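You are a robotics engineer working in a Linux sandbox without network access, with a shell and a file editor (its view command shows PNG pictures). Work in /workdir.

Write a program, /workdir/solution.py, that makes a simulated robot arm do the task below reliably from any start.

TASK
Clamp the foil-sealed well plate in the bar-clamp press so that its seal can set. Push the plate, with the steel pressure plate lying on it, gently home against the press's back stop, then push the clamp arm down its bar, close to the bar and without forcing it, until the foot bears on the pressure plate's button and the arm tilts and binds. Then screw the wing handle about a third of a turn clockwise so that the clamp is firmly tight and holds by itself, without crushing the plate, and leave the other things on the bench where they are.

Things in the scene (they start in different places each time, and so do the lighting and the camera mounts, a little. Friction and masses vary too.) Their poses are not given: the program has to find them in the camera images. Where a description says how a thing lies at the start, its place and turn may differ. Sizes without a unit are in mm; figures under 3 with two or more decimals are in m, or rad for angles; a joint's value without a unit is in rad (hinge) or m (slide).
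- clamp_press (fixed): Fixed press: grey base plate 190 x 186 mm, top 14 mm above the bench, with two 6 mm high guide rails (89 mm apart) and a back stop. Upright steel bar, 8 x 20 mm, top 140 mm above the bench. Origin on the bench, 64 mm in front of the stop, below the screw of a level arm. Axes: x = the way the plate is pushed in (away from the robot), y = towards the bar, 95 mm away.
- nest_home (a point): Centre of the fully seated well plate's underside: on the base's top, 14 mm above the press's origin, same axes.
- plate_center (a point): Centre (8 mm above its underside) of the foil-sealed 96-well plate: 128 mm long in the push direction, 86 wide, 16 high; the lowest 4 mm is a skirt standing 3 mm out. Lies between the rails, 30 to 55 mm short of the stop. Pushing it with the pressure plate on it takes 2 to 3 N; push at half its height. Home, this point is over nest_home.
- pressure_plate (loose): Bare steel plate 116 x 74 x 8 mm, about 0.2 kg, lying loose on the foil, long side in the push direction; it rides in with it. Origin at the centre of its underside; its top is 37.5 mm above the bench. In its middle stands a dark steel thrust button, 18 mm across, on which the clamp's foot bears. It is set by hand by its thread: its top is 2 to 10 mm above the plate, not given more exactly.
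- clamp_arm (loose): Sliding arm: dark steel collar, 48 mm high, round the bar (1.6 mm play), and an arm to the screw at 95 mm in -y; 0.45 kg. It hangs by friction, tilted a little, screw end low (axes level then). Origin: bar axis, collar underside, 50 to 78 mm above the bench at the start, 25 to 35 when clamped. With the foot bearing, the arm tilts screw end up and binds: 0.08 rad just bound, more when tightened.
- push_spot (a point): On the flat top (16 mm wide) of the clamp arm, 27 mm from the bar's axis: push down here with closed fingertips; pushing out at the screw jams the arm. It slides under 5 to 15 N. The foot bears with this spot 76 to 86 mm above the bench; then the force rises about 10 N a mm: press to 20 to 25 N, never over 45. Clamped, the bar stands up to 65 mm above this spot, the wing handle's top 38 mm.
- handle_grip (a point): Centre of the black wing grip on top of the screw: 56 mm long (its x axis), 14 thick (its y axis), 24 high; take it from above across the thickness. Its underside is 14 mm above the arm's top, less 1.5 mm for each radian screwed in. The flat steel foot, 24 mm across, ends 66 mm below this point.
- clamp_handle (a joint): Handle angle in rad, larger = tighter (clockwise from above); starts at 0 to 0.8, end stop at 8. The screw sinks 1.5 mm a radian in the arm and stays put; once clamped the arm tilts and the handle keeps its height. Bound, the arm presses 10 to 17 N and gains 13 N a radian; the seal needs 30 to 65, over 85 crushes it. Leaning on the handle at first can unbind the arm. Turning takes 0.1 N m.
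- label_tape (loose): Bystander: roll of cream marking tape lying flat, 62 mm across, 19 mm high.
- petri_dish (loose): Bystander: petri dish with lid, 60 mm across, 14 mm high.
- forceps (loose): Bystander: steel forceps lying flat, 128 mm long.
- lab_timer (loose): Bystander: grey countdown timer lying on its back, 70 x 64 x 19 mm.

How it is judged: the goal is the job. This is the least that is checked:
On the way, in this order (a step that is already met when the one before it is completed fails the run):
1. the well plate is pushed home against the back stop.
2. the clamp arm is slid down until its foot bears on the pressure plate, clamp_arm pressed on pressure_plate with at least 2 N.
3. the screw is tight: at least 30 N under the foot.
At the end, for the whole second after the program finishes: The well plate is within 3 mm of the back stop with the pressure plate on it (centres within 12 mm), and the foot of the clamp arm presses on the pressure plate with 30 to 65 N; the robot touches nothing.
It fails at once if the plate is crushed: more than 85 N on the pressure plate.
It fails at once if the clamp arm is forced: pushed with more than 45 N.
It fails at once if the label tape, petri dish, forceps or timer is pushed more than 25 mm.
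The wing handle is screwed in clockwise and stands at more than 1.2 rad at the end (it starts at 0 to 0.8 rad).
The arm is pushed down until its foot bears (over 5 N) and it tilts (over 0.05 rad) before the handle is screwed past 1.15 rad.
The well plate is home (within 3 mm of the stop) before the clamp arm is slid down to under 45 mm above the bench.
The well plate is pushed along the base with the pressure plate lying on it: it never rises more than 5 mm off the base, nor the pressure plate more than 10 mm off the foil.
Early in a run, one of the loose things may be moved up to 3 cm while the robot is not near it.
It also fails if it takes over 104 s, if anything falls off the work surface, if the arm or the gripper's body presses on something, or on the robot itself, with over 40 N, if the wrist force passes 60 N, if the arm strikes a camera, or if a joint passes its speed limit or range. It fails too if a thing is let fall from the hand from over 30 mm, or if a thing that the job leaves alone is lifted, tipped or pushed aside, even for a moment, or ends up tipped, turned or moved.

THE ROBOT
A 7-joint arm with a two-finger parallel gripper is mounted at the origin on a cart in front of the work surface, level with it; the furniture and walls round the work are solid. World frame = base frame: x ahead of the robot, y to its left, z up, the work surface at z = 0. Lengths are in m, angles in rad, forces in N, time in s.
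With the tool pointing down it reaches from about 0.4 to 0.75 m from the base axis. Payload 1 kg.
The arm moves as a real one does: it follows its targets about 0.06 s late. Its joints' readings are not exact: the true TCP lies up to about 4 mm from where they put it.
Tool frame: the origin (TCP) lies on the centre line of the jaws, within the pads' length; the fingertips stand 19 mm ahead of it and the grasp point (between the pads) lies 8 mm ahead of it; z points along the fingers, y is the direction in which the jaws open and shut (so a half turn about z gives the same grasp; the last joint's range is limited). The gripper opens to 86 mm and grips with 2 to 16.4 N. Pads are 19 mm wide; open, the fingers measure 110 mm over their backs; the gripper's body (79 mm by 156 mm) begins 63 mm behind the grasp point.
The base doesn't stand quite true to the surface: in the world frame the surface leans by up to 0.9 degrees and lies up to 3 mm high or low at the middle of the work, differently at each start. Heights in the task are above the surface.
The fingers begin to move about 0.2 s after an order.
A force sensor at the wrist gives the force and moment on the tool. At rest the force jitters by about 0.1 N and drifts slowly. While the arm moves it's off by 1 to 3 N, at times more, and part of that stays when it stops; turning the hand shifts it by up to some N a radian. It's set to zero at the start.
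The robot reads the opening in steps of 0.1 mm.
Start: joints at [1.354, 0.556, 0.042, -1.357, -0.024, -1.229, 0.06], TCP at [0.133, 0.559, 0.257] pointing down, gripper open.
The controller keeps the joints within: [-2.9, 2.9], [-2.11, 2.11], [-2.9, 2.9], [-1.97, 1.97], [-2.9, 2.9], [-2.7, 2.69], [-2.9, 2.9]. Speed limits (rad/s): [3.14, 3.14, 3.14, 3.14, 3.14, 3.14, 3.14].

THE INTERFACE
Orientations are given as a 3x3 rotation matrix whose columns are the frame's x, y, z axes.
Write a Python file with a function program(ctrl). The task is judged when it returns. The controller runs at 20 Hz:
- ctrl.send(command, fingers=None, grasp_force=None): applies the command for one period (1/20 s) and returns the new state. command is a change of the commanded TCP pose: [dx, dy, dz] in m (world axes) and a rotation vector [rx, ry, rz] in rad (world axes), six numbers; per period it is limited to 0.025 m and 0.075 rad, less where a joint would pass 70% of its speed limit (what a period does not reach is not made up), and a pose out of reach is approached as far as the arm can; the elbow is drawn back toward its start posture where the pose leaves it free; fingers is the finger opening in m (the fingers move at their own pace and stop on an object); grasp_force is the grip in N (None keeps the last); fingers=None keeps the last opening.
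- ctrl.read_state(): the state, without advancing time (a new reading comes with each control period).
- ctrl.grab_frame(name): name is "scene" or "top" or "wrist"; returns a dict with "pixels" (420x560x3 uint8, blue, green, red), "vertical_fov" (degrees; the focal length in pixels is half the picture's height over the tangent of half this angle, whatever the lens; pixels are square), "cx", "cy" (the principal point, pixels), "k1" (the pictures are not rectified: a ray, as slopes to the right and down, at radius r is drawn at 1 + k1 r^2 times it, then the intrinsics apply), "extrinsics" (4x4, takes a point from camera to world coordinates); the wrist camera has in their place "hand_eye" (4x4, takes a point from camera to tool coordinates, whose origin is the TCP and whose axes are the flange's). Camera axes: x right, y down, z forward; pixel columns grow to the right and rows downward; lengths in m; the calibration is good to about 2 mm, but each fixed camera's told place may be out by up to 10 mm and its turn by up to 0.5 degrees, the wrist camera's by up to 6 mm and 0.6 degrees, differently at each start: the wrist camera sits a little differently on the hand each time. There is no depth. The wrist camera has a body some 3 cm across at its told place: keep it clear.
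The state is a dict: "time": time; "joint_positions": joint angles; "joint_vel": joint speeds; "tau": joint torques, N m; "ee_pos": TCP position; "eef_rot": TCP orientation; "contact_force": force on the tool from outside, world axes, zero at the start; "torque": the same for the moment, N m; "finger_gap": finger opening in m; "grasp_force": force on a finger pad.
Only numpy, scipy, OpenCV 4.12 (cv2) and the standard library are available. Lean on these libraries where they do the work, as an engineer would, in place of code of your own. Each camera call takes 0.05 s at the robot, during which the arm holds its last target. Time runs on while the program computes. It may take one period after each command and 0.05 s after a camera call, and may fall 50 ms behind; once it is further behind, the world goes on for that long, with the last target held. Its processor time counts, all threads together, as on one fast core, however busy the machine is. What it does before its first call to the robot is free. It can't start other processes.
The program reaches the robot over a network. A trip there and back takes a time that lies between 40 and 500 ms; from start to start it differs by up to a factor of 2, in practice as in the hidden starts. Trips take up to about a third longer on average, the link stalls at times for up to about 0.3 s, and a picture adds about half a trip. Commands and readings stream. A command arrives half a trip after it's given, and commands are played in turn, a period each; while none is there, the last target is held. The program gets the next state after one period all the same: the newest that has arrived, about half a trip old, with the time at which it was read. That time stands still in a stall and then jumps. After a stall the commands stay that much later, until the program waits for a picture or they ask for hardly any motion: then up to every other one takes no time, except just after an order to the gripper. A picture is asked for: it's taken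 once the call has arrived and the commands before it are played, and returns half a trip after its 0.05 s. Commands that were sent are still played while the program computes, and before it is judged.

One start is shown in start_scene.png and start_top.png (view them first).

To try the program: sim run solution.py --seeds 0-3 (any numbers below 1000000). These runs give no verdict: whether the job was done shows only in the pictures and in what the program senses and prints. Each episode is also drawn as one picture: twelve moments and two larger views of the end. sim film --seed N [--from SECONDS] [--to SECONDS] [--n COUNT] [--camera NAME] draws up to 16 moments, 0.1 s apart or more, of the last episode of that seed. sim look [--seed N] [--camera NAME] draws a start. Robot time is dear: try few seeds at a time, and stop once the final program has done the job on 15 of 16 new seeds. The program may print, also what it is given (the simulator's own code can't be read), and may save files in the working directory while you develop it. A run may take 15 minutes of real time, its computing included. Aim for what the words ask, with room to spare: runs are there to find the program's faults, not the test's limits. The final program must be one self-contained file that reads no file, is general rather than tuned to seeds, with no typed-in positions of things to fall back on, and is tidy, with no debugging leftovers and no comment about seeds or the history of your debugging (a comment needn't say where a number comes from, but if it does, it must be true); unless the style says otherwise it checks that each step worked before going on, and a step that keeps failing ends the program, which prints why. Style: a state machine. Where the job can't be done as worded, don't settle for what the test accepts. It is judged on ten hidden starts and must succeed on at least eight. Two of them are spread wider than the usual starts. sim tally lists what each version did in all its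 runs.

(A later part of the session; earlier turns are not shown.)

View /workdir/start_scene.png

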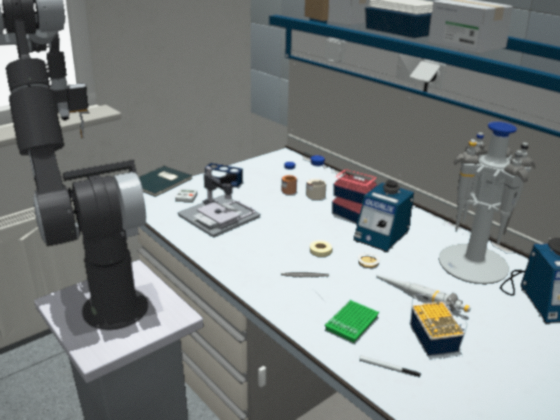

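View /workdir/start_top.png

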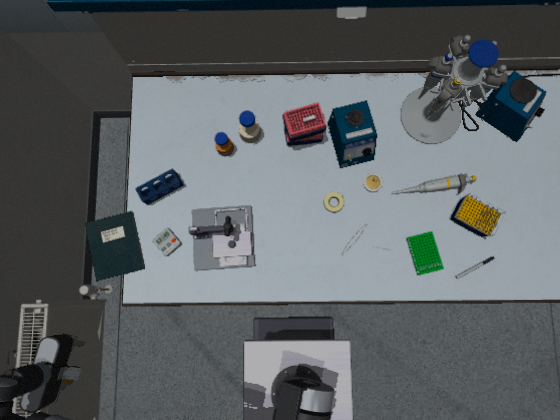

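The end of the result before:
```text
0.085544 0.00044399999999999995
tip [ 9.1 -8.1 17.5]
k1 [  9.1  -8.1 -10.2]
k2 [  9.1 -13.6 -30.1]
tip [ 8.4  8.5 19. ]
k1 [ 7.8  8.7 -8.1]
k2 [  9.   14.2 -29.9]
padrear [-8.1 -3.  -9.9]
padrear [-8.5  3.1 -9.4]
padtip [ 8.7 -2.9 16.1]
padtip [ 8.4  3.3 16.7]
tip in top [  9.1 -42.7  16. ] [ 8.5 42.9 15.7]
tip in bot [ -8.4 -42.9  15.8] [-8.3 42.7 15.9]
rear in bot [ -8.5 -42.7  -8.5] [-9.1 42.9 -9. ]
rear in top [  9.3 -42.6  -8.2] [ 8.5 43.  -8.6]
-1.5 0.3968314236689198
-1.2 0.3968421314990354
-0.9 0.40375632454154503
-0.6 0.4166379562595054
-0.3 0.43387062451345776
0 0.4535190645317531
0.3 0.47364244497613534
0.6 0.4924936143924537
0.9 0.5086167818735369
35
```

```bash
cd /workdir; cat > vis.py <<'E'
import cv2
import numpy as np
from scipy.ndimage import gaussian_filter1d
from scipy.optimize import least_squares
from scipy.spatial.transform import Rotation

MM = 1e-3


# ---------------------------------------------------------------- geometry

def rot(rotvec):
    return Rotation.from_rotvec(rotvec).as_matrix()


def rotvec(matrix):
    return Rotation.from_matrix(matrix).as_rotvec()


def pose(position=(0, 0, 0), rotation=np.eye(3)):
    out = np.eye(4)
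    out[:3, :3], out[:3, 3] = rotation, position
    return out


def nudge(x):
    """Small rigid motion from three shifts and a rotation vector."""
    return pose(x[:3], rot(x[3:6]))


def apply(transform, points):
    return np.asarray(points) @ transform[:3, :3].T + transform[:3, 3]


def heading(transform):
    return np.arctan2(transform[1, 0], transform[0, 0])


def wrap(angle):
    return (angle + np.pi) % (2 * np.pi) - np.pi


class View:
    """One picture with its lens model and, for the wrist camera, the tool's pose."""

    def __init__(self, frame, tool=None):
        self.pixels = frame["pixels"]
        self.height, self.width = self.pixels.shape[:2]
        self.focal = self.height / 2 / np.tan(np.radians(frame["vertical_fov"]) / 2)
        self.centre = np.array([frame["cx"], frame["cy"]])
        self.k1 = frame["k1"]
        self.mount = np.array(frame["extrinsics" if tool is None else "hand_eye"])
        self.tool = tool
        image = cv2.GaussianBlur(self.pixels.astype(np.float32), (0, 0), 0.7)
        self.grey = image.mean(axis=2)
        self.log = np.log(self.grey + 12)
        self.orange = (image[..., 2] - image[..., 0]) / (image[..., 2] + image[..., 0] + 12)

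    def project(self, camera, points):
        """Pixels of points that are given in the same frame as the camera's pose."""
        local = (points - camera[:3, 3]) @ camera[:3, :3]
        slope = local[..., :2] / np.maximum(local[..., 2:], 1e-3)
        r2 = np.minimum((slope ** 2).sum(-1, keepdims=True), 1.0)
        return self.centre + self.focal * slope * (1 + self.k1 * r2)

    def sample(self, image, px):
        """Image values at a 2D array of pixel positions; NaN outside the picture."""
        return cv2.remap(image, px.astype(np.float32), None, cv2.INTER_LINEAR,
                         borderMode=cv2.BORDER_CONSTANT, borderValue=np.nan)


# Straight edges in the press's frame, in mm:
# (axis of the normal, place, from, to, height, +1 if brighter on the side of larger values).
BASE_EDGES = [(0, -112, -58, 116, 12, -1), (0, 78, -58, 116, 12, 1),
              (1, -64, -106, 72, 12, -1), (1, 122, -106, 72, 12, 1)]
ARM_EDGES = [(0, -9, 20, 105, 112, -1), (0, 9, 20, 105, 112, 1)]
GUIDE_EDGES = [(0, 64, -42, 42, 23, 1), (0, 72, -42, 42, 23, -1),
               (1, 44.5, 40, 62, 20, 1), (1, 51.5, 40, 62, 20, -1),
               (1, -51.5, 40, 62, 20, 1), (1, -44.5, 40, 62, 20, -1)]
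BAR_EDGES = [(0, -4, 87, 103, 140, 1), (0, 4, 87, 103, 140, -1),
             (1, 85, -2.5, 2.5, 140, 1), (1, 105, -2.5, 2.5, 140, -1)]


def vote_for_press(view, camera, edges, centre, reach, yaws, cell):
    """Level press pose near `centre` at which most of the edges show, and its score (0..1)."""
    n, rim = int(reach / cell), int(0.13 / cell)
    steps = np.arange(-n - rim, n + rim + 1) * cell
    best = (-np.inf, None)
    for yaw in yaws:
        frame = pose([centre[0], centre[1], 0], rot([0, 0, yaw]))
        local, slopes = np.linalg.inv(frame) @ camera, {}
        score = np.zeros((2 * n + 1, 2 * n + 1), np.float32)
        for axis, place, lo, hi, z, sign in edges:
            if z not in slopes:
                grid = np.stack(np.broadcast_arrays(steps[:, None], steps, z * MM), -1)
                flat = view.sample(view.log, view.project(local, grid))
                slopes[z] = [np.tanh(np.nan_to_num(g) / 0.05) for g in np.gradient(flat)]
            size, middle = [1, 1], [place, place]
            size[axis], middle[1 - axis] = int((hi - lo) * MM / cell) | 1, (lo + hi) / 2
            i, j = rim + np.round(np.array(middle) * MM / cell).astype(int)
            score += sign * cv2.blur(slopes[z][axis], tuple(size))[i:i + 2 * n + 1, j:j + 2 * n + 1]
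        i, j = np.unravel_index(score.argmax(), score.shape)
        if score[i, j] > best[0]:
            best = (score[i, j], frame @ pose([(i - n) * cell, (j - n) * cell, 0]))
    return best[1], best[0] / len(edges)
E
cat > t1.py <<'E'
from vis import *
import pickle,time
top,fr,log=pickle.load(open('d/p1.pkl','rb'))
ims=[]
for f in ['start_top.png']+[f'pics/look_{i}.png' for i in list(range(1,9))+list(range(10,34))]:
    v=View(dict(top,pixels=cv2.imread(f)));t=time.process_time()
    P,s=vote_for_press(v,v.mount,BASE_EDGES+ARM_EDGES,(0.56,0.08),0.3,np.arange(-.7,.71,.05),0.004)
    r=apply(P,[-.14,0,0]);e=apply(P,[-.072,0,0])
    print(f,P[:2,3].round(3),round(heading(P),2),round(s,2),'r',np.hypot(*r[:2]).round(3),np.hypot(*e[:2]).round(3),'d',round(np.arctan2(e[1],e[0])-heading(P),2),round(time.process_time()-t,2))
    c=v.project(v.mount,apply(P,np.array([[-112,-64,12],[78,-64,12],[78,122,12],[-112,122,12]])*MM));im=v.pixels.copy()
    cv2.polylines(im,[np.int32(c.round())],True,(0,0,255));ims.append(im[120:310,130:400])
cv2.imwrite('m.png',np.vstack([np.hstack(ims[i:i+6]) for i in range(0,30,6)]))
E
python3 t1.py
```

View /workdir/m.png

```text
start_top.png [0.471 0.204] 0.1 0.8 r 0.382 0.445 d 0.36 0.25
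pics/look_1.png [0.556 0.081] -0.25 0.87 r 0.436 0.496 d 0.45 0.25
pics/look_2.png [0.601 0.115] 0.25 0.8 r 0.472 0.54 d -0.07 0.25
pics/look_3.png [0.583 0.125] -0.15 0.85 r 0.468 0.53 d 0.41 0.25
pics/look_4.png [0.652 0.049] 0.1 0.81 r 0.513 0.581 d -0.03 0.26
pics/look_5.png [0.528 0.162] -0.15 0.85 r 0.43 0.488 d 0.51 0.25
pics/look_6.png [0.541 0.101] -0.05 0.89 r 0.415 0.481 d 0.27 0.25
pics/look_7.png [0.565 0.18 ] -0.05 0.86 r 0.464 0.526 d 0.41 0.25
pics/look_8.png [0.511 0.189] -0.1 0.84 r 0.423 0.481 d 0.52 0.24
pics/look_10.png [0.542 0.17 ] 0.2 0.94 r 0.429 0.496 d 0.12 0.24
pics/look_11.png [0.551 0.034] 0.15 0.98 r 0.413 0.48 d -0.1 0.24
pics/look_12.png [0.54  0.082] -0.1 0.92 r 0.412 0.477 d 0.29 0.24
pics/look_13.png [0.533 0.197] -0.3 0.86 r 0.465 0.513 d 0.74 0.24
pics/look_14.png [0.602 0.142] -0.15 0.8 r 0.491 0.552 d 0.43 0.24
pics/look_15.png [0.63  0.177] -0.1 0.78 r 0.527 0.588 d 0.42 0.24
pics/look_16.png [0.514 0.163] 0.25 0.79 r 0.4 0.467 d 0.07 0.24
pics/look_17.png [0.592 0.118] -0.2 0.74 r 0.478 0.538 d 0.45 0.25
pics/look_18.png [0.631 0.056] -0.05 0.94 r 0.495 0.562 d 0.16 0.25
pics/look_19.png [0.548 0.024] 0.0 0.79 r 0.409 0.477 d 0.05 0.26
pics/look_20.png [0.5   0.004] -0.15 0.96 r 0.362 0.429 d 0.18 0.26
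pics/look_21.png [0.515 0.156] -0.15 0.89 r 0.416 0.474 d 0.51 0.25
pics/look_22.png [0.285 0.046] 0.05 0.58 r 0.151 0.218 d 0.15 0.24
pics/look_23.png [0.539 0.015] -0.2 0.88 r 0.404 0.469 d 0.26 0.25
pics/look_24.png [0.578 0.102] 0.1 0.79 r 0.447 0.515 d 0.08 0.24
pics/look_25.png [0.604 0.183] -0.15 0.92 r 0.508 0.567 d 0.5 0.25
pics/look_26.png [0.524 0.154] 0.05 0.81 r 0.412 0.477 d 0.27 0.25
pics/look_27.png [0.632 0.077] -0.1 0.77 r 0.501 0.567 d 0.25 0.25
pics/look_28.png [0.576 0.026] 0.15 0.86 r 0.438 0.505 d -0.12 0.24
pics/look_29.png [0.593 0.133] -0.1 0.81 r 0.477 0.54 d 0.36 0.27
pics/look_30.png [0.502 0.218] -0.2 0.81 r 0.44 0.49 d 0.69 0.25
pics/look_31.png [0.518 0.144] -0.1 0.86 r 0.411 0.472 d 0.43 0.25
pics/look_32.png [0.511 0.17 ] 0.05 0.83 r 0.406 0.47 d 0.31 0.24
pics/look_33.png [0.64 0.  ] 0.0 0.88 r 0.5 0.568 d -0.0 0.25
```

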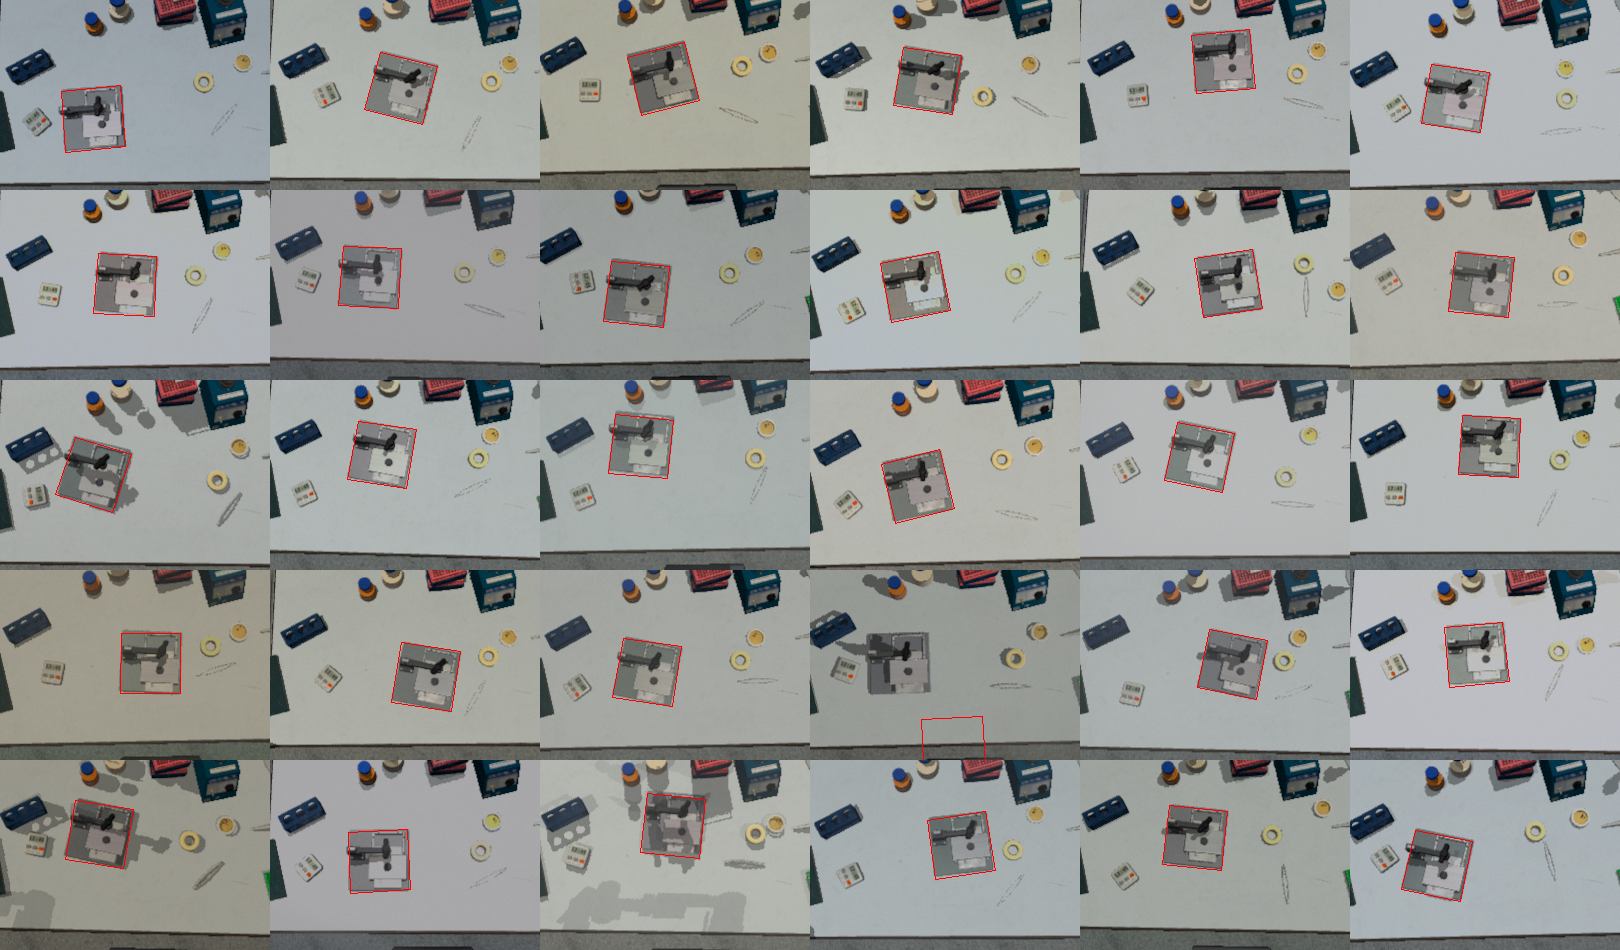

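```bash
cd /workdir; python3 - <<'E'
s=open('vis.py').read()
s=s.replace("self.orange = (image[..., 2] - image[..., 0]) / (image[..., 2] + image[..., 0] + 12)","self.orange = (image[..., 2] - image[..., 0]) / 60")
a=s.index("def vote_for_press")
s=s[:a]+'''def vote_for_press(view, camera, edges, centre, reach, yaws, cell):
    """Level press pose near `centre` that best explains the edges and the black handle.

    Returns the pose and a score of at most 1.
    """
    n, rim = int(reach / cell), int(0.13 / cell)
    steps = np.arange(-n - rim, n + rim + 1) * cell
    bench = np.percentile(view.log[::4, ::4], 85)
    best = (None, -np.inf)
    for yaw in yaws:
        frame = pose([centre[0], centre[1], 0], rot([0, 0, yaw]))
        local = np.linalg.inv(frame) @ camera

        def plane(z):
            grid = np.stack(np.broadcast_arrays(steps[:, None], steps, z * MM), -1)
            return view.sample(view.log, view.project(local, grid))

        def mean_over(image, middle, size):
            i, j = rim + np.round(np.array(middle) * MM / cell).astype(int)
            box = tuple(int(s * MM / cell) | 1 for s in size[::-1])
            return cv2.blur(np.nan_to_num(image), box)[i:i + 2 * n + 1, j:j + 2 * n + 1]

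        slopes = {z: np.tanh(np.array(np.gradient(plane(z))) / 0.05) for z in {e[4] for e in edges}}
        score = 2 * mean_over(np.clip((bench - plane(135) - 0.9) / 0.5, 0, 1), (0, 0), (12, 12))
        for axis, place, lo, hi, z, sign in edges:
            slope = sign * slopes[z][axis]
            middle, size = np.roll([place, (lo + hi) / 2], axis), np.roll([0, hi - lo], axis)
            # A shadow beside an edge reverses its contrast, so that counts a little too.
            score += np.abs(mean_over(slope, middle, size) + 0.2) - 0.2
        i, j = np.unravel_index(score.argmax(), score.shape)
        if score[i, j] > best[1]:
            best = (frame @ pose([(i - n) * cell, (j - n) * cell, 0]), score[i, j])
    return best[0], best[1] / (len(edges) + 2)


def edge_points(edges, spacing):
    """Points along axis-aligned edges, and the directions in which the picture brightens."""
    points, normals = [], []
    for axis, place, lo, hi, z, sign in edges:
        for along in np.linspace(lo, hi, max(3, int((hi - lo) / spacing))):
            points.append([*np.roll([place, along], axis), z])
            normals.append([*np.roll([sign, 0], axis), 0])
    points, normals = np.array(points) * MM, np.array(normals, float)
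    return points, np.cross([0, 0, 1], normals)


def pad_outline(gap):
    """Points on the outline of both orange pads as the wrist camera sees it (tool frame)."""
    corners = np.array([[8.7, 0, 16], [-8.7, 0, 16], [-8.7, 0, -9], [-8.7, 3, -9],
                        [8.7, 3, -9], [8.7, 3, 16]]) * MM + [0, gap / 2, 0]
    points, tangents = [], []
    for loop in (corners, (corners * [1, -1, 1])[::-1]):
        for a, b in zip(loop, np.roll(loop, -1, axis=0)):
            length = np.linalg.norm(b - a)
            for share in np.linspace(0.2, 0.8, 6) if length > 5 * MM else (0.4, 0.6):
                points.append(a + share * (b - a))
                tangents.append((b - a) / length)
    return np.array(points), np.array(tangents)


def match_edges(view, image, camera, points, tangents, radius, either=False):
    """Look across each projected edge point for a rise in `image` to the tangent's right.

    Returns a function of the camera pose that gives the pixel misses, and which points matched.
    """
    px = view.project(camera, points)
    along = view.project(camera, points + tangents * MM) - px
    along /= np.linalg.norm(along, axis=1, keepdims=True)
    normal = np.c_[-along[:, 1], along[:, 0]]
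    offsets = np.arange(-radius - 1, radius + 1.01, 0.25)
    line = px[:, None] + offsets[:, None] * normal[:, None]
    profile = sum(view.sample(image, line + k * along[:, None]) for k in (-1.5, 0, 1.5)) / 3
    slope = np.nan_to_num(gaussian_filter1d(profile, 1.5, axis=1, order=1, mode="nearest")) * 4
    if either:
        slope = np.abs(slope)
    peak = (slope[:, 1:-1] >= slope[:, :-2]) & (slope[:, 1:-1] > slope[:, 2:])
    strength = np.where(peak & (slope[:, 1:-1] > 0.02), np.minimum(slope[:, 1:-1], 0.12), 0)
    strength = strength * np.exp(-(offsets[1:-1] / radius) ** 2)
    found = strength.max(axis=1) > 0
    target = (px + offsets[1:-1][strength.argmax(axis=1), None] * normal)[found]
    points, normal = points[found], normal[found]
    return lambda cam: ((view.project(cam, points) - target) * normal).sum(axis=1)


def soften(miss, scale):
    """Pixel misses as residuals whose squares are a Cauchy loss."""
    return np.sign(miss) * np.sqrt(np.log1p((miss / scale) ** 2))


MOUNT_SPREAD = np.array([4 * MM] * 3 + [0.007] * 3)
ARM_SPREAD = np.array([0.5 * MM] * 3 + [0.0015] * 3)


def fit_press(views, gap, press):
    """Fit the press's pose and the wrist camera's mount to the pictures together.

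    The pads tie the camera to the fingers, the press's edges tie the press to the camera.
    Returns the press's pose, the mount and the share of press edge points that fit.
    """
    pads = pad_outline(gap)
    base, fittings = edge_points(BASE_EDGES, 8), edge_points(GUIDE_EDGES, 5)
    bar = edge_points(BAR_EDGES, 3)
    x = np.zeros(12 + 6 * len(views))

    def unpack(x):
        placed, mount = press @ nudge(x[:6]), views[0].mount @ nudge(x[6:12])
        inverse = np.linalg.inv(placed)
        return placed, mount, [inverse @ v.tool @ nudge(slip) @ mount
                               for v, slip in zip(views, x[12:].reshape(-1, 6))]

    for radius in (9, 5, 3, 2):
        _, mount, cameras = unpack(x)
        on_pads = [match_edges(v, v.orange, mount, *pads, radius) for v in views]
        on_press = [(i, match_edges(v, v.log, cameras[i], *group, radius, either))
                    for i, v in enumerate(views)
                    for group, either in ((base, radius < 4), (fittings, False), (bar, False))]

        def residuals(x):
            placed, mount, cameras = unpack(x)
            misses = [m(mount) for m in on_pads] + [m(cameras[i]) for i, m in on_press]
            return np.r_[soften(np.concatenate(misses), radius / 3), placed[2, :2] / 0.012,
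                         x[6:12] / MOUNT_SPREAD, (x[12:].reshape(-1, 6) / ARM_SPREAD).ravel()]

        x = least_squares(residuals, x, x_scale=1e-3, max_nfev=5).x
    placed, mount, cameras = unpack(x)
    fitting = sum((np.abs(m(cameras[i])) < 1).sum() for i, m in on_press)
    fit_press.dbg = (x, cameras)
    return placed, mount, fitting / (len(views) * (len(base[0]) + len(fittings[0]) + len(bar[0])))


def fit_mount(view, gap):
    """The wrist camera's place on the hand, from where it sees the pads."""
    x = np.zeros(3)
    for radius in (30, 15, 8, 4):
        miss = match_edges(view, view.orange, view.mount @ pose(x), *pad_outline(gap), radius)
        x = least_squares(lambda x: soften(miss(view.mount @ pose(x)), radius / 2), x, x_scale=MM).x
    return view.mount @ pose(x)
'''
s=s.replace("def fit_press(views, gap, press):","def fit_press(views, gap, press, first_mount):").replace("    x = np.zeros(12 + 6 * len(views))\n","    x = np.zeros(12 + 6 * len(views))\n    x[6:9] = (np.linalg.inv(views[0].mount) @ first_mount)[:3, 3]\n")
s=s.replace("tangents.append((b - a) / length)","tangents.append((a - b) / length)")
open('vis.py','w').write(s)
E
sed -i 's/(0.56,0.08),0.3/(0.58,0.08),0.22/' t1.py; python3 t1.py | awk '{printf "%s | ", $0; if(NR%2==0)print ""}'
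cat > t2.py <<'E'
from vis import *
import pickle,time
np.set_printoptions(precision=1,suppress=True,linewidth=150)
top,fr,log=pickle.load(open('d/p1.pkl','rb'))
v=View(top);P0,s=vote_for_press(v,v.mount,BASE_EDGES+ARM_EDGES,(0.58,0.08),0.22,np.arange(-.7,.71,.05),0.004)
V=[View(f,pose(s['ee_pos'],s['eef_rot'])) for f,s in fr]
gap=fr[0][1]['finger_gap']
m0=fit_mount(V[0],gap);print((m0-V[0].mount)[:3,3]*1000)
for sel in ([0],[6],[8],[0,6,8],[0,1,2,3,5,6,7,8]):
    t=time.process_time();v=V[sel[0]]
    P1,s=vote_for_press(v,v.tool@m0,BASE_EDGES+ARM_EDGES[:0]+GUIDE_EDGES[:2],P0[:2,3],0.04,heading(P0)+np.arange(-.08,.081,.02),0.002)
    P,m,q=fit_press([V[i] for i in sel],gap,P1,m0)
    print(sel,P1[:3,3]*1000,round(s,2),P[:3,3]*1000,rotvec(P[:3,:3])*1000,fit_press.dbg[0][6:12]*1000,round(q,2),round(time.process_time()-t,2))
print(fit_press.dbg[0][12:].reshape(-1,6)*1000)
ims=[]
for i,c in zip(sel,fit_press.dbg[1]):
    v=V[i];im=cv2.resize(np.uint8(255*(v.pixels/255.)**.6),None,fx=2,fy=2,interpolation=cv2.INTER_CUBIC)
    for p in np.r_[v.project(c,edge_points(BASE_EDGES+GUIDE_EDGES+BAR_EDGES,5)[0]),v.project(m,pad_outline(gap)[0])]:
        cv2.circle(im,tuple(np.int32((p*2+.5)*8)),8,(0,0,255),-1,cv2.LINE_AA,3)
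    ims.append(im[:750,150:1000])
cv2.imwrite('m.png',np.vstack([np.hstack([ims[0],ims[2]]),np.hstack([ims[4],ims[6]])]))
for name,E in (('base',BASE_EDGES),('guide',GUIDE_EDGES),('bar',BAR_EDGES)):
  for e in E:
    print(e,np.array([np.median(match_edges(V[i],V[i].log,c,*edge_points([e],3),4)(c)) for i,c in zip(sel,fit_press.dbg[1])]))
E
python3 t2.py 2>/dev/null
```

View /workdir/m.png

```text
start_top.png [0.474 0.199] 0.05 0.76 r 0.385 0.447 d 0.4 0.27 | pics/look_1.png [0.556 0.082] -0.25 0.91 r 0.436 0.496 d 0.45 0.27 | 
pics/look_2.png [0.604 0.115] 0.25 0.86 r 0.475 0.543 d -0.07 0.27 | pics/look_3.png [0.587 0.124] -0.15 0.92 r 0.471 0.533 d 0.4 0.27 | 
pics/look_4.png [0.642 0.047] 0.05 0.78 r 0.503 0.571 d 0.03 0.28 | pics/look_5.png [0.527 0.161] -0.15 0.89 r 0.429 0.487 d 0.51 0.3 | 
pics/look_6.png [0.541 0.102] -0.05 0.89 r 0.416 0.481 d 0.27 0.3 | pics/look_7.png [0.565 0.181] -0.05 0.66 r 0.465 0.526 d 0.41 0.26 | 
pics/look_8.png [0.51  0.187] -0.1 0.88 r 0.422 0.48 d 0.52 0.26 | pics/look_10.png [0.541 0.17 ] 0.2 0.93 r 0.428 0.496 d 0.12 0.27 | 
pics/look_11.png [0.551 0.031] 0.15 0.98 r 0.413 0.48 d -0.11 0.27 | pics/look_12.png [0.54 0.08] -0.1 0.75 r 0.411 0.476 d 0.28 0.26 | 
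pics/look_13.png [0.539 0.194] -0.25 0.89 r 0.463 0.515 d 0.67 0.32 | pics/look_14.png [0.605 0.141] -0.15 0.85 r 0.494 0.555 d 0.43 0.32 | 
pics/look_15.png [0.63  0.179] -0.1 0.67 r 0.528 0.589 d 0.42 0.33 | pics/look_16.png [0.51  0.164] 0.2 0.82 r 0.397 0.464 d 0.13 0.33 | 
pics/look_17.png [0.6   0.117] -0.2 0.65 r 0.485 0.545 d 0.44 0.34 | pics/look_18.png [0.631 0.057] -0.05 0.96 r 0.495 0.562 d 0.16 0.33 | 
pics/look_19.png [0.545 0.022] -0.05 0.65 r 0.406 0.474 d 0.1 0.33 | pics/look_20.png [0.5   0.003] -0.15 0.96 r 0.362 0.429 d 0.18 0.33 | 
pics/look_21.png [0.515 0.159] -0.15 0.73 r 0.417 0.475 d 0.51 0.33 | pics/look_22.png [0.548 0.216] 0.0 0.66 r 0.462 0.523 d 0.43 0.33 | 
pics/look_23.png [0.538 0.015] -0.2 0.74 r 0.403 0.469 d 0.26 0.34 | pics/look_24.png [0.582 0.1  ] 0.1 0.9 r 0.451 0.519 d 0.08 0.36 | 
pics/look_25.png [0.601 0.182] -0.2 0.93 r 0.509 0.565 d 0.55 0.35 | pics/look_26.png [0.524 0.153] 0.05 0.64 r 0.411 0.476 d 0.27 0.36 | 
pics/look_27.png [0.632 0.075] -0.1 0.71 r 0.5 0.566 d 0.25 0.35 | pics/look_28.png [0.576 0.027] 0.15 0.71 r 0.438 0.505 d -0.12 0.36 | 
pics/look_29.png [0.597 0.131] -0.1 0.86 r 0.48 0.543 d 0.36 0.35 | pics/look_30.png [0.499 0.216] -0.25 0.87 r 0.442 0.489 d 0.75 0.35 | 
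pics/look_31.png [0.518 0.143] -0.1 0.9 r 0.41 0.471 d 0.42 0.35 | pics/look_32.png [0.511 0.169] 0.05 0.74 r 0.405 0.47 d 0.31 0.33 | 
pics/look_33.png [0.64 0.  ] 0.0 0.87 r 0.5 0.568 d -0.0 0.34 | [ 2.4 -3.3  1.1]
[0] [553.4  80.6   0. ] 0.83 [554.1  79.3   1.7] [   0.8    5.9 -224.4] [-4.3 -2.5  0.5  0.8  8.1  5.4] 0.64 0.23
[6] [551.4  80.9   0. ] 0.77 [552.4  79.6  -1. ] [   2.1    8.4 -227.8] [-4.1 -2.7  0.5 -0.5  7.4  7.3] 0.69 0.23
[8] [553.4  80.5   0. ] 0.81 [554.3  79.5   1.3] [   3.9    1.8 -226.4] [-4.2 -2.9  0.6 -2.9  7.5  6.1] 0.61 0.23
[0, 6, 8] [553.4  80.6   0. ] 0.83 [553.4  79.7   0.6] [   3.2    6.5 -226.3] [-4.2 -2.6  0.5  0.   8.1  6.5] 0.66 1.55
[0, 1, 2, 3, 5, 6, 7, 8] [553.4  80.6   0. ] 0.83 [553.4  79.7   1. ] [   3.7    5.6 -227.2] [-4.2 -2.6  0.5 -0.1  8.   6.7] 0.59 6.26
[[-0.3 -0.1  0.5  0.9 -0.4  0.6]
 [-0.1 -0.1  0.  -0.5 -0.3  0. ]
 [ 0.5  0.3  0.5  0.8  0.6  1.1]
 [-0.4  0.2 -0.   0.6 -0.4 -0.7]
 [-0.3 -0.1  0.3 -1.4  0.4  0.3]
 [ 0.1  0.5 -1.6 -1.7  0.3  0.5]
 [-0.4 -0.   0.4  2.4 -0.1  0.5]
 [ 0.1 -0.4  0.2  1.   0.3  0.1]]
(0, -112, -58, 116, 12, -1) [ 0.   0.   0.   0.  -0.2  0.2  0.2  0. ]
(0, 78, -58, 116, 12, 1) [0.5 nan 0.  0.2 nan 0.3 0.  0. ]
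(1, -64, -106, 72, 12, -1) [ 0.   0.  -1.   nan  0.2  0.  -0.2  0.2]
(1, 122, -106, 72, 12, 1) [0.  0.  0.  0.  0.  0.  0.  0.2]
(0, 64, -42, 42, 23, 1) [-0.2  0.  -0.4 -0.5 -0.2 -0.2 -0.2 -0.5]
(0, 72, -42, 42, 23, -1) [ 1.   nan -2.8 -3.3 -3.8 -2.7 -3.2 -3. ]
(1, 44.5, 40, 62, 20, 1) [-0.7 -1.  -2.5  0.   0.2 -1.2 -0.2 -2.6]
(1, 51.5, 40, 62, 20, -1) [-2.  -2.3 -1.8 -3.2 -1.8 -2.  -1.8 -2. ]
(1, -51.5, 40, 62, 20, 1) [-2.  -2.  -1.8  nan -1.5 -2.  -2.2 -0.2]
(1, -44.5, 40, 62, 20, -1) [-0.5 -0.5 -0.4 -0.5 -0.3  0.8 -0.5  1.5]
(0, -4, 87, 103, 140, 1) [1.  1.  0.5 0.5 1.3 0.5 1.3 0.2]
(0, 4, 87, 103, 140, -1) [ 0.5  0.7  0.3  0.5  1.6  0.5 -0.5  3.5]
(1, 85, -2.5, 2.5, 140, 1) [ 1.2  0.5 -1.2  0.   1.   0.7 -0.2  0.7]
(1, 105, -2.5, 2.5, 140, -1) [ 0.8  1.5  1.5  nan -0.2  1.   nan  0.5]
```

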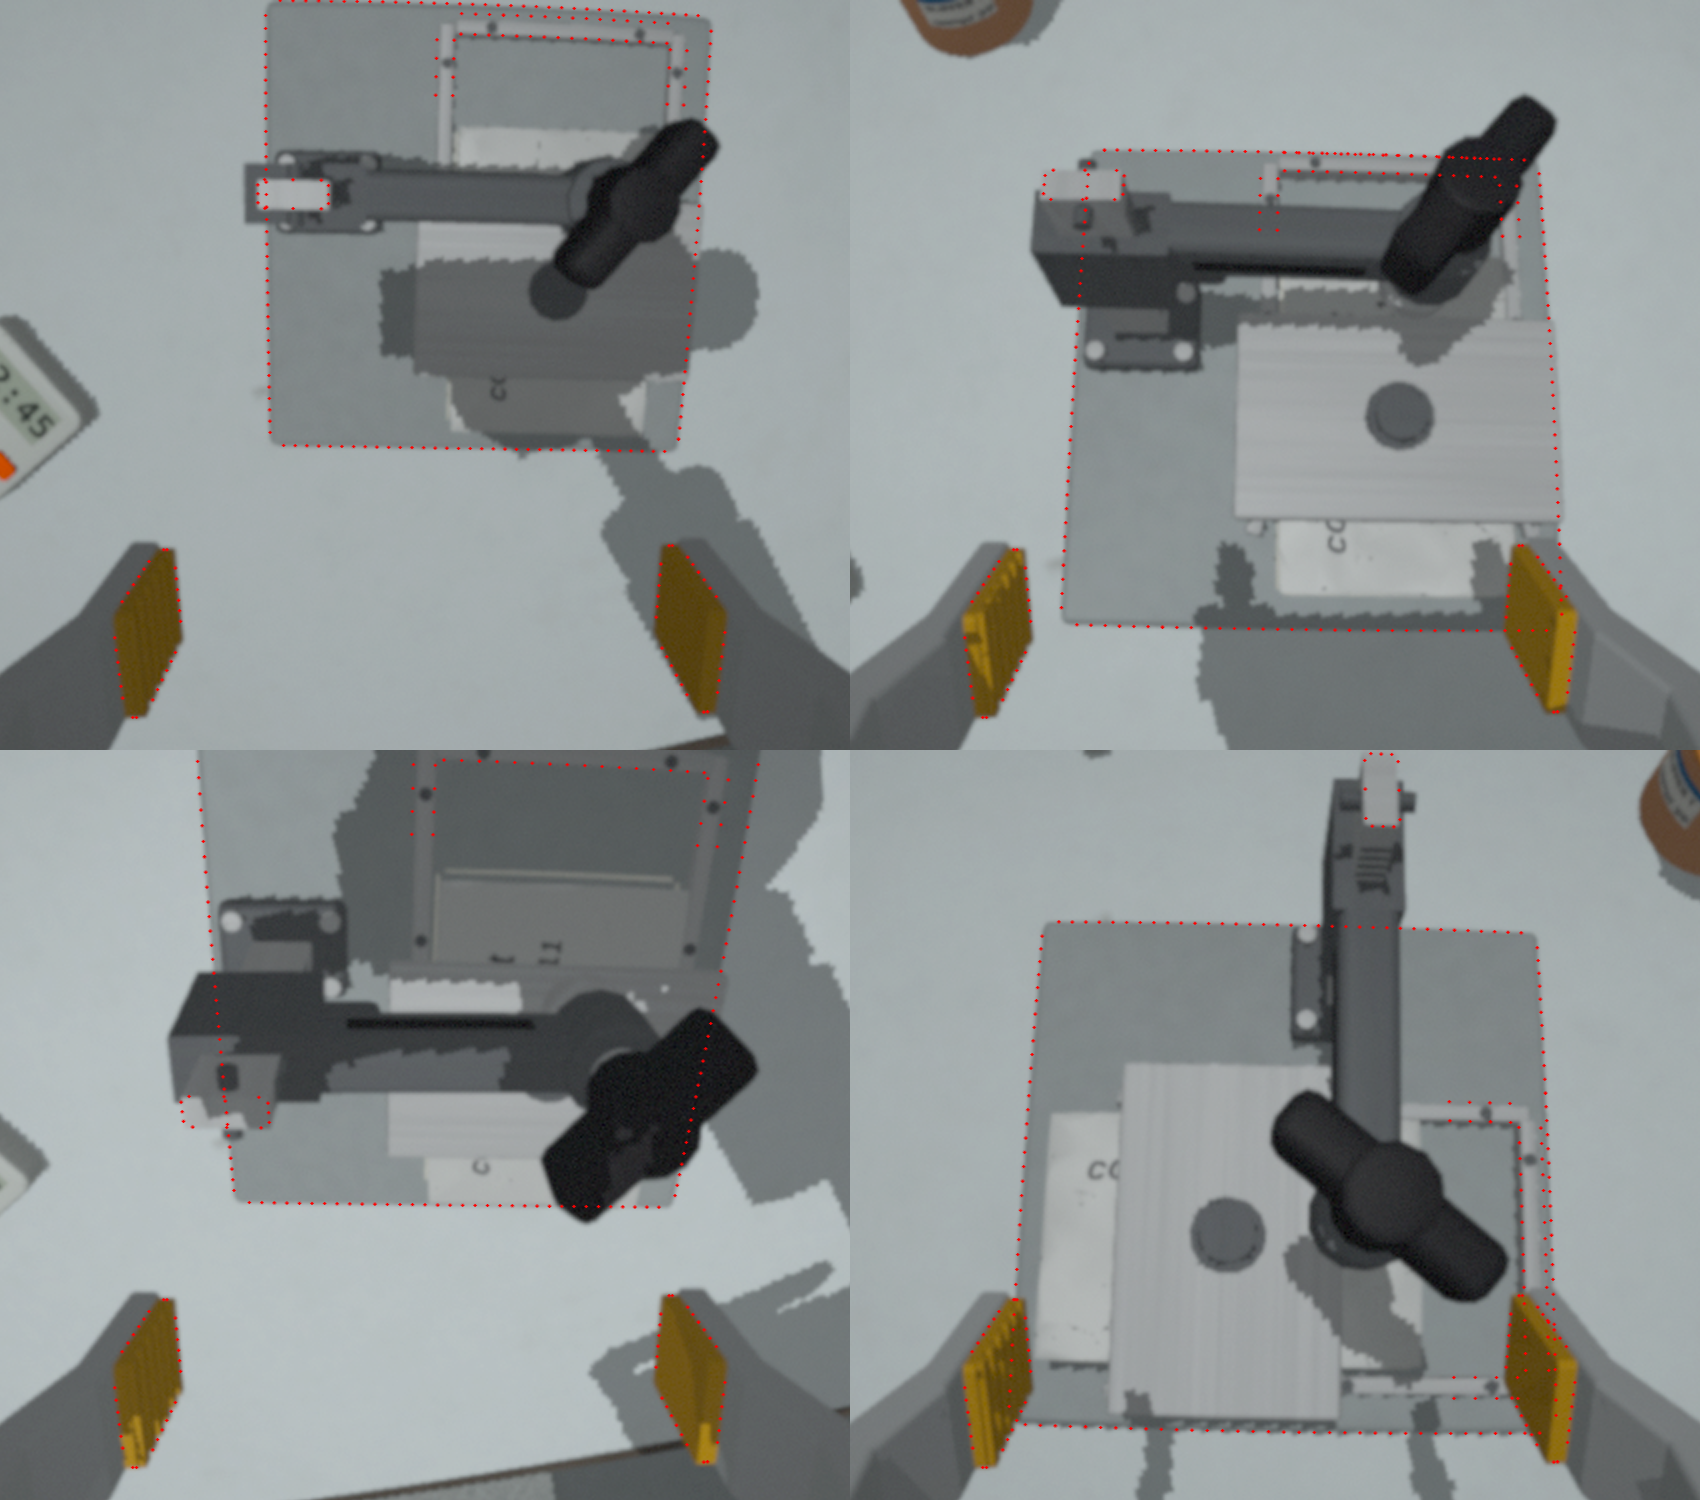

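```bash
cd /workdir; python3 -c "import matplotlib; print(matplotlib.__version__)"; python3 - <<'E'
import pickle,numpy as np
np.set_printoptions(precision=1,suppress=True,linewidth=170)
top,fr,log=pickle.load(open('d/p1.pkl','rb'))
for s in log[80:135]+log[215:265:2]: print(round(s['time'],2),s['cp']*1e3,(s['ee_pos']-s['cp'])*1e3,s['contact_force'],s['torque']*100)
E
```

```text
4.32 [497.8 163.4 271.5] [-16.2  47.8   9. ] [ 0.3 -0.3 -0.2] [-2.1  0.6  0.8]
4.33 [499.5 158.7 270.8] [-16.7  49.1   9.5] [-0.1 -0.7 -0.2] [-5.4  0.1 -2.4]
4.38 [500.7 155.2 270.4] [-14.4  42.7   9.6] [-1.1 -0.  -0.6] [-4.7 -0.8 -2.2]
4.47 [501.5 153.1 270.1] [-9.8 30.   9.3] [ 0.2  0.1 -0.5] [-4.4 -1.2 -2.1]
4.52 [501.8 152.3 270. ] [-7. 23.  8.] [ 0.6 -0.8 -0.5] [-5.7 -1.9 -1.3]
4.57 [501.8 152.3 270. ] [-4.8 16.1  5.9] [ 1.  -0.7 -0.8] [-4.4 -1.4 -1.4]
4.61 [501.8 152.3 270. ] [-3.2 11.3  4.3] [ 0.2 -0.5 -0.3] [-3.7  0.2 -0.6]
4.65 [501.8 152.3 270. ] [-1.7  7.2  3.1] [ 0.9 -0.9 -0.7] [-6.5 -1.7 -1.8]
4.71 [501.8 152.3 270. ] [0.  2.6 2. ] [ 0.4 -1.4  0.3] [-4.8 -3.2 -0.9]
4.76 [501.8 152.3 270. ] [ 0.9 -0.3  1.3] [ 0.5 -1.3 -0.6] [-4.9 -3.3 -0.9]
4.78 [501.8 152.3 270. ] [ 1.2 -1.4  1.2] [ 0.1 -1.2 -0.7] [-4.2 -1.1 -0.9]
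4.86 [501.8 152.3 270. ] [ 1.4 -3.1  1. ] [ 0.2 -1.3 -0.2] [-6.8  0.2 -0.2]
4.92 [501.8 152.3 270. ] [ 1.3 -1.7 -0.2] [ 0.6 -0.4 -0.2] [-1.6 -2.  -0.9]
4.97 [501.8 152.3 270. ] [ 0.9 -0.5 -1.1] [ 0.2 -0.3 -0.2] [-0.2  0.4 -1.9]
5.02 [501.8 152.3 270. ] [ 0.8  0.1 -1.6] [-0.  -0.6 -0.3] [-0.9 -0.1 -0.4]
5.07 [501.8 152.3 270. ] [ 1.  -0.1 -2.1] [ 0.4 -1.  -0.4] [-3.1 -2.7  0.4]
5.12 [501.8 152.3 270. ] [ 1.  -0.4 -2.7] [ 0.  -0.8 -0.4] [-4.1 -2.8  1.7]
5.17 [501.8 152.3 270. ] [ 0.8 -0.3 -2.7] [-0.3 -1.5 -0.5] [-4.9  0.9 -0.5]
5.22 [501.8 152.3 270. ] [ 0.9 -0.2 -2. ] [ 0.4 -1.1  0.3] [-3.  -0.3 -0.8]
5.66 [501.8 152.3 270. ] [ 1.2 -0.3  0.2] [ 0.5 -0.6 -0.3] [-3.6 -1.3 -0.2]
5.69 [501.8 152.3 268.6] [ 1.1 -0.3  1.6] [ 0.2 -0.8 -0.3] [-4.4 -1.3  0. ]
5.77 [501.8 152.3 264.8] [ 1.2 -0.4  5.4] [ 0.4 -0.8 -0.5] [-3.3 -0.9 -0.9]
5.81 [501.8 152.3 259.1] [ 1.2 -0.4 11.2] [ 0.4 -0.3 -0.4] [-3.5 -0.7  0.1]
5.86 [501.8 152.3 251.9] [ 1.2 -0.3 18.3] [ 0.4 -0.5 -0.2] [-2.1 -1.7 -0.6]
5.91 [501.8 152.3 243.7] [ 1.2 -0.2 26.5] [ 0.2 -0.7 -0.1] [-2.6 -0.5 -0.2]
5.97 [501.8 152.3 235. ] [ 1.6 -0.  34.6] [ 0.5 -1.   1. ] [-2.6  0.7  0.1]
6.02 [501.8 152.3 226.3] [ 2.   0.1 41.2] [ 0.3 -0.1  0.6] [-2.6 -1.6 -0.2]
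6.08 [501.8 152.3 218.1] [ 1.8  0.  45. ] [0.  0.1 0.4] [-1.6  1.5 -0.3]
6.12 [501.8 152.3 210.9] [ 1.9 -0.1 46.8] [ 0.  -0.5  0.9] [-4.8  0.6 -1.6]
6.17 [501.8 152.3 205.2] [ 2.2 -0.2 46.1] [ 0.1 -0.9  1.2] [-2.6 -3.7 -0.4]
6.2 [501.8 152.3 201.4] [ 1.9 -0.3 43.9] [ 0.6 -0.7  0.3] [-2.4 -4.8 -1.4]
6.26 [501.8 152.3 200. ] [ 0.3 -0.7 36.3] [-1.6 -1.2 -0.8] [-5.8  7.8 -0.5]
6.32 [501.8 152.3 200. ] [ 2.2 -0.5 29.4] [-0.1 -1.1  1.6] [-1.7 -3.8 -0.5]
6.37 [501.8 152.3 200. ] [ 2.4 -0.6 21.3] [ 0.3 -1.  -0.1] [-2.3 -4.8 -1.3]
6.42 [501.8 152.3 200. ] [ 1.3 -1.  13. ] [-1.2 -0.4 -1.6] [-5.   3.3 -0.5]
6.47 [501.8 152.3 200. ] [ 0.9 -1.   7.1] [-0.7 -0.9 -0.7] [-3.3  1.1  0.5]
6.52 [501.8 152.3 200. ] [ 1.1 -0.9  3.4] [-0.3 -1.1 -1.1] [-3.2 -0.8 -0.5]
6.57 [501.8 152.3 200. ] [ 1.  -0.6  1.7] [-0.2 -1.1 -1.1] [-3.5  0.6 -1.1]
6.61 [501.8 152.3 200. ] [ 1.2 -0.4  1.7] [ 0.1 -0.5 -0.7] [-4.2 -0.2 -0.3]
6.67 [501.8 152.3 200. ] [1.8 0.1 2. ] [ 0.7 -0.5  0.2] [-2.  -4.6  0.4]
6.72 [501.8 152.3 200. ] [1.7 0.5 1.4] [ 0.3 -0.5 -0.1] [-1.  -0.2 -0.8]
6.77 [501.8 152.3 200. ] [1.3 0.4 0.9] [ 0.1 -0.7 -0.6] [-2.6  1.5  0.5]
6.82 [501.8 152.3 200. ] [1.2 0.2 0.8] [ 0.1 -0.5 -0.4] [-1.8  0.7  0.7]
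6.84 [501.8 152.3 200. ] [1.3 0.1 0.7] [-0.  -0.4 -0.2] [-3.1  0.  -1.6]
6.88 [501.8 152.3 200. ] [1.4 0.  0.5] [ 0.2 -0.5 -0.1] [-1.7 -2.6  0.3]
6.93 [501.8 152.3 200. ] [ 1.2 -0.1 -0.1] [ 0.2 -0.3  0.1] [-3.6 -1.2 -0.3]
7.42 [501.8 152.3 200. ] [ 0.9 -0.3 -1.3] [-0.  -0.6 -0.4] [-3.7 -0.8 -0.9]
7.45 [501.2 152.3 200. ] [ 1.6 -0.3 -1. ] [ 0.6 -0.7 -0.2] [-2.2 -2.3  0.6]
7.5 [499.5 152.2 200. ] [ 3.4 -0.2 -0.6] [ 0.7 -0.8 -0.1] [-4.2 -2.9 -1.8]
7.57 [496.9 152.1 200. ] [ 5.9 -0.1 -0.3] [ 0.7 -0.5 -0.2] [-2.8 -2.  -0.5]
7.62 [493.6 152.  200. ] [ 9.3  0.1 -0.1] [ 0.8 -0.4 -0.2] [-1.3 -2.5 -0.8]
7.67 [489.7 151.8 200. ] [13.2  0.3  0. ] [ 0.2 -0.1 -0.6] [-0.1  0.9 -0.8]
7.69 [485.5 151.6 200. ] [18.   0.3 -0.1] [ 1.2  0.2 -0.1] [-0.3 -6.3  0.6]
7.74 [481.2 151.4 200. ] [22.8 -0.4 -0.6] [ 1.7 -0.5 -0.2] [ -5.  -11.6  -0.2]
7.83 [476.8 151.2 200. ] [24.1  0.3 -1.3] [ 1.2 -0.3 -0.5] [-2.3 -2.5 -1.5]
12.25 [544.9 164.  200. ] [ 1.1 -0.7 -3.9] [-0.6 -0.5 -0.5] [-4.4  2.6 -1.2]
12.34 [544.9 164.  200. ] [ 2.2  0.  -0.6] [-0.6 -0.9  0.2] [-5.   3.  -2.6]
12.44 [544.9 164.  200. ] [2.9 0.6 0.9] [-0.7 -0.6 -0. ] [-3.8  2.2 -0.9]
12.51 [544.9 164.  200. ] [2.2 0.3 0.8] [-0.2 -0.7 -0.4] [-4.6  1.7 -2.1]
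12.64 [544.9 164.  200. ] [ 1.6 -0.1  0.6] [-0.2 -1.  -0. ] [-4.9  2.  -1.2]
13.13 [545.  164.4 199.8] [ 1.1 -0.6  0.6] [-0.3 -0.9  0.2] [-5.   2.3 -1.8]
13.22 [545.5 166.8 198.4] [ 0.8 -3.2  2.1] [-0.2 -1.2  0.1] [-4.7  2.4 -1.4]
13.32 [546.3 170.6 196.2] [-0.  -6.8  4. ] [-0.1 -1.6 -0.1] [-6.   2.  -1.6]
13.43 [547.2 175.  193.8] [ -1.  -10.8   6.1] [-1.2 -1.   0.3] [-7.1  5.4 -1.6]
13.53 [548.  178.9 191.6] [ -1.  -12.4   7.2] [-0.5 -0.6 -0.5] [-7.3  2.5 -0.9]
13.62 [548.4 181.3 190.2] [ -1.2 -10.6   7.1] [-0.8 -1.6 -0.8] [-6.8  0.6 -0.8]
13.73 [548.5 181.6 190. ] [-0.8 -6.3  6. ] [-0.1 -0.8 -0.1] [-4.2  1.2 -1.3]
13.82 [548.5 181.6 190. ] [-0.1 -3.7  4.8] [-0.6 -1.3  0.2] [-4.2  1.  -1.9]
13.91 [548.5 181.6 190. ] [-0.4 -1.3  2. ] [-1.1 -1.3 -0.1] [-4.7  4.6 -1.5]
14.01 [548.5 181.6 190. ] [0.4 0.3 0.7] [-0.9 -0.7  0.1] [-2.2  2.   0.6]
14.13 [548.5 181.6 190. ] [ 1.7 -0.6 -0.3] [-0.6 -1.2 -0.4] [-6.6  3.  -1.5]
14.22 [548.5 181.6 190. ] [ 2.6 -0.  -0.7] [-0.3 -1.2  0.2] [-5.8  1.3 -1.7]
14.32 [548.5 181.6 190. ] [ 1.5 -0.1 -2.5] [-0.5 -1.  -0.8] [-5.4  3.6 -0.9]
14.82 [548.5 181.6 190. ] [ 1.3 -0.3  0.3] [-0.6 -1.3 -0.3] [-6.   2.4 -1.9]
14.93 [548.6 181.4 190.1] [ 1.2 -0.1  0.1] [-0.4 -1.3 -0.4] [-5.2  2.6 -0.9]
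15.03 [548.7 180.8 190.5] [ 1.1  0.5 -0.2] [-0.6 -1.4 -0.3] [-7.1  2.6 -0.7]
15.13 [548.9 179.8 191.1] [ 0.6  1.8 -1. ] [-1.  -1.1 -0.1] [-6.5  5.4 -1.1]
15.23 [549.1 178.5 191.8] [ 0.6  3.  -1.4] [-0.2 -1.4 -0.3] [-6.3  2.9 -0.8]
15.32 [549.4 176.9 192.8] [ 1.1  3.9 -1.9] [-0.8 -0.9 -0.5] [-6.5  2.5 -0.8]
15.42 [549.8 175.  193.9] [ 0.8  4.5 -2.4] [-1.2 -1.4  0.1] [-6.4  3.4 -1.7]
Traceback (most recent call last):
  File "<string>", line 1, in <module>
    import matplotlib; print(matplotlib.__version__)
    ^^^^^^^^^^^^^^^^^
ModuleNotFoundError: No module named 'matplotlib'
```

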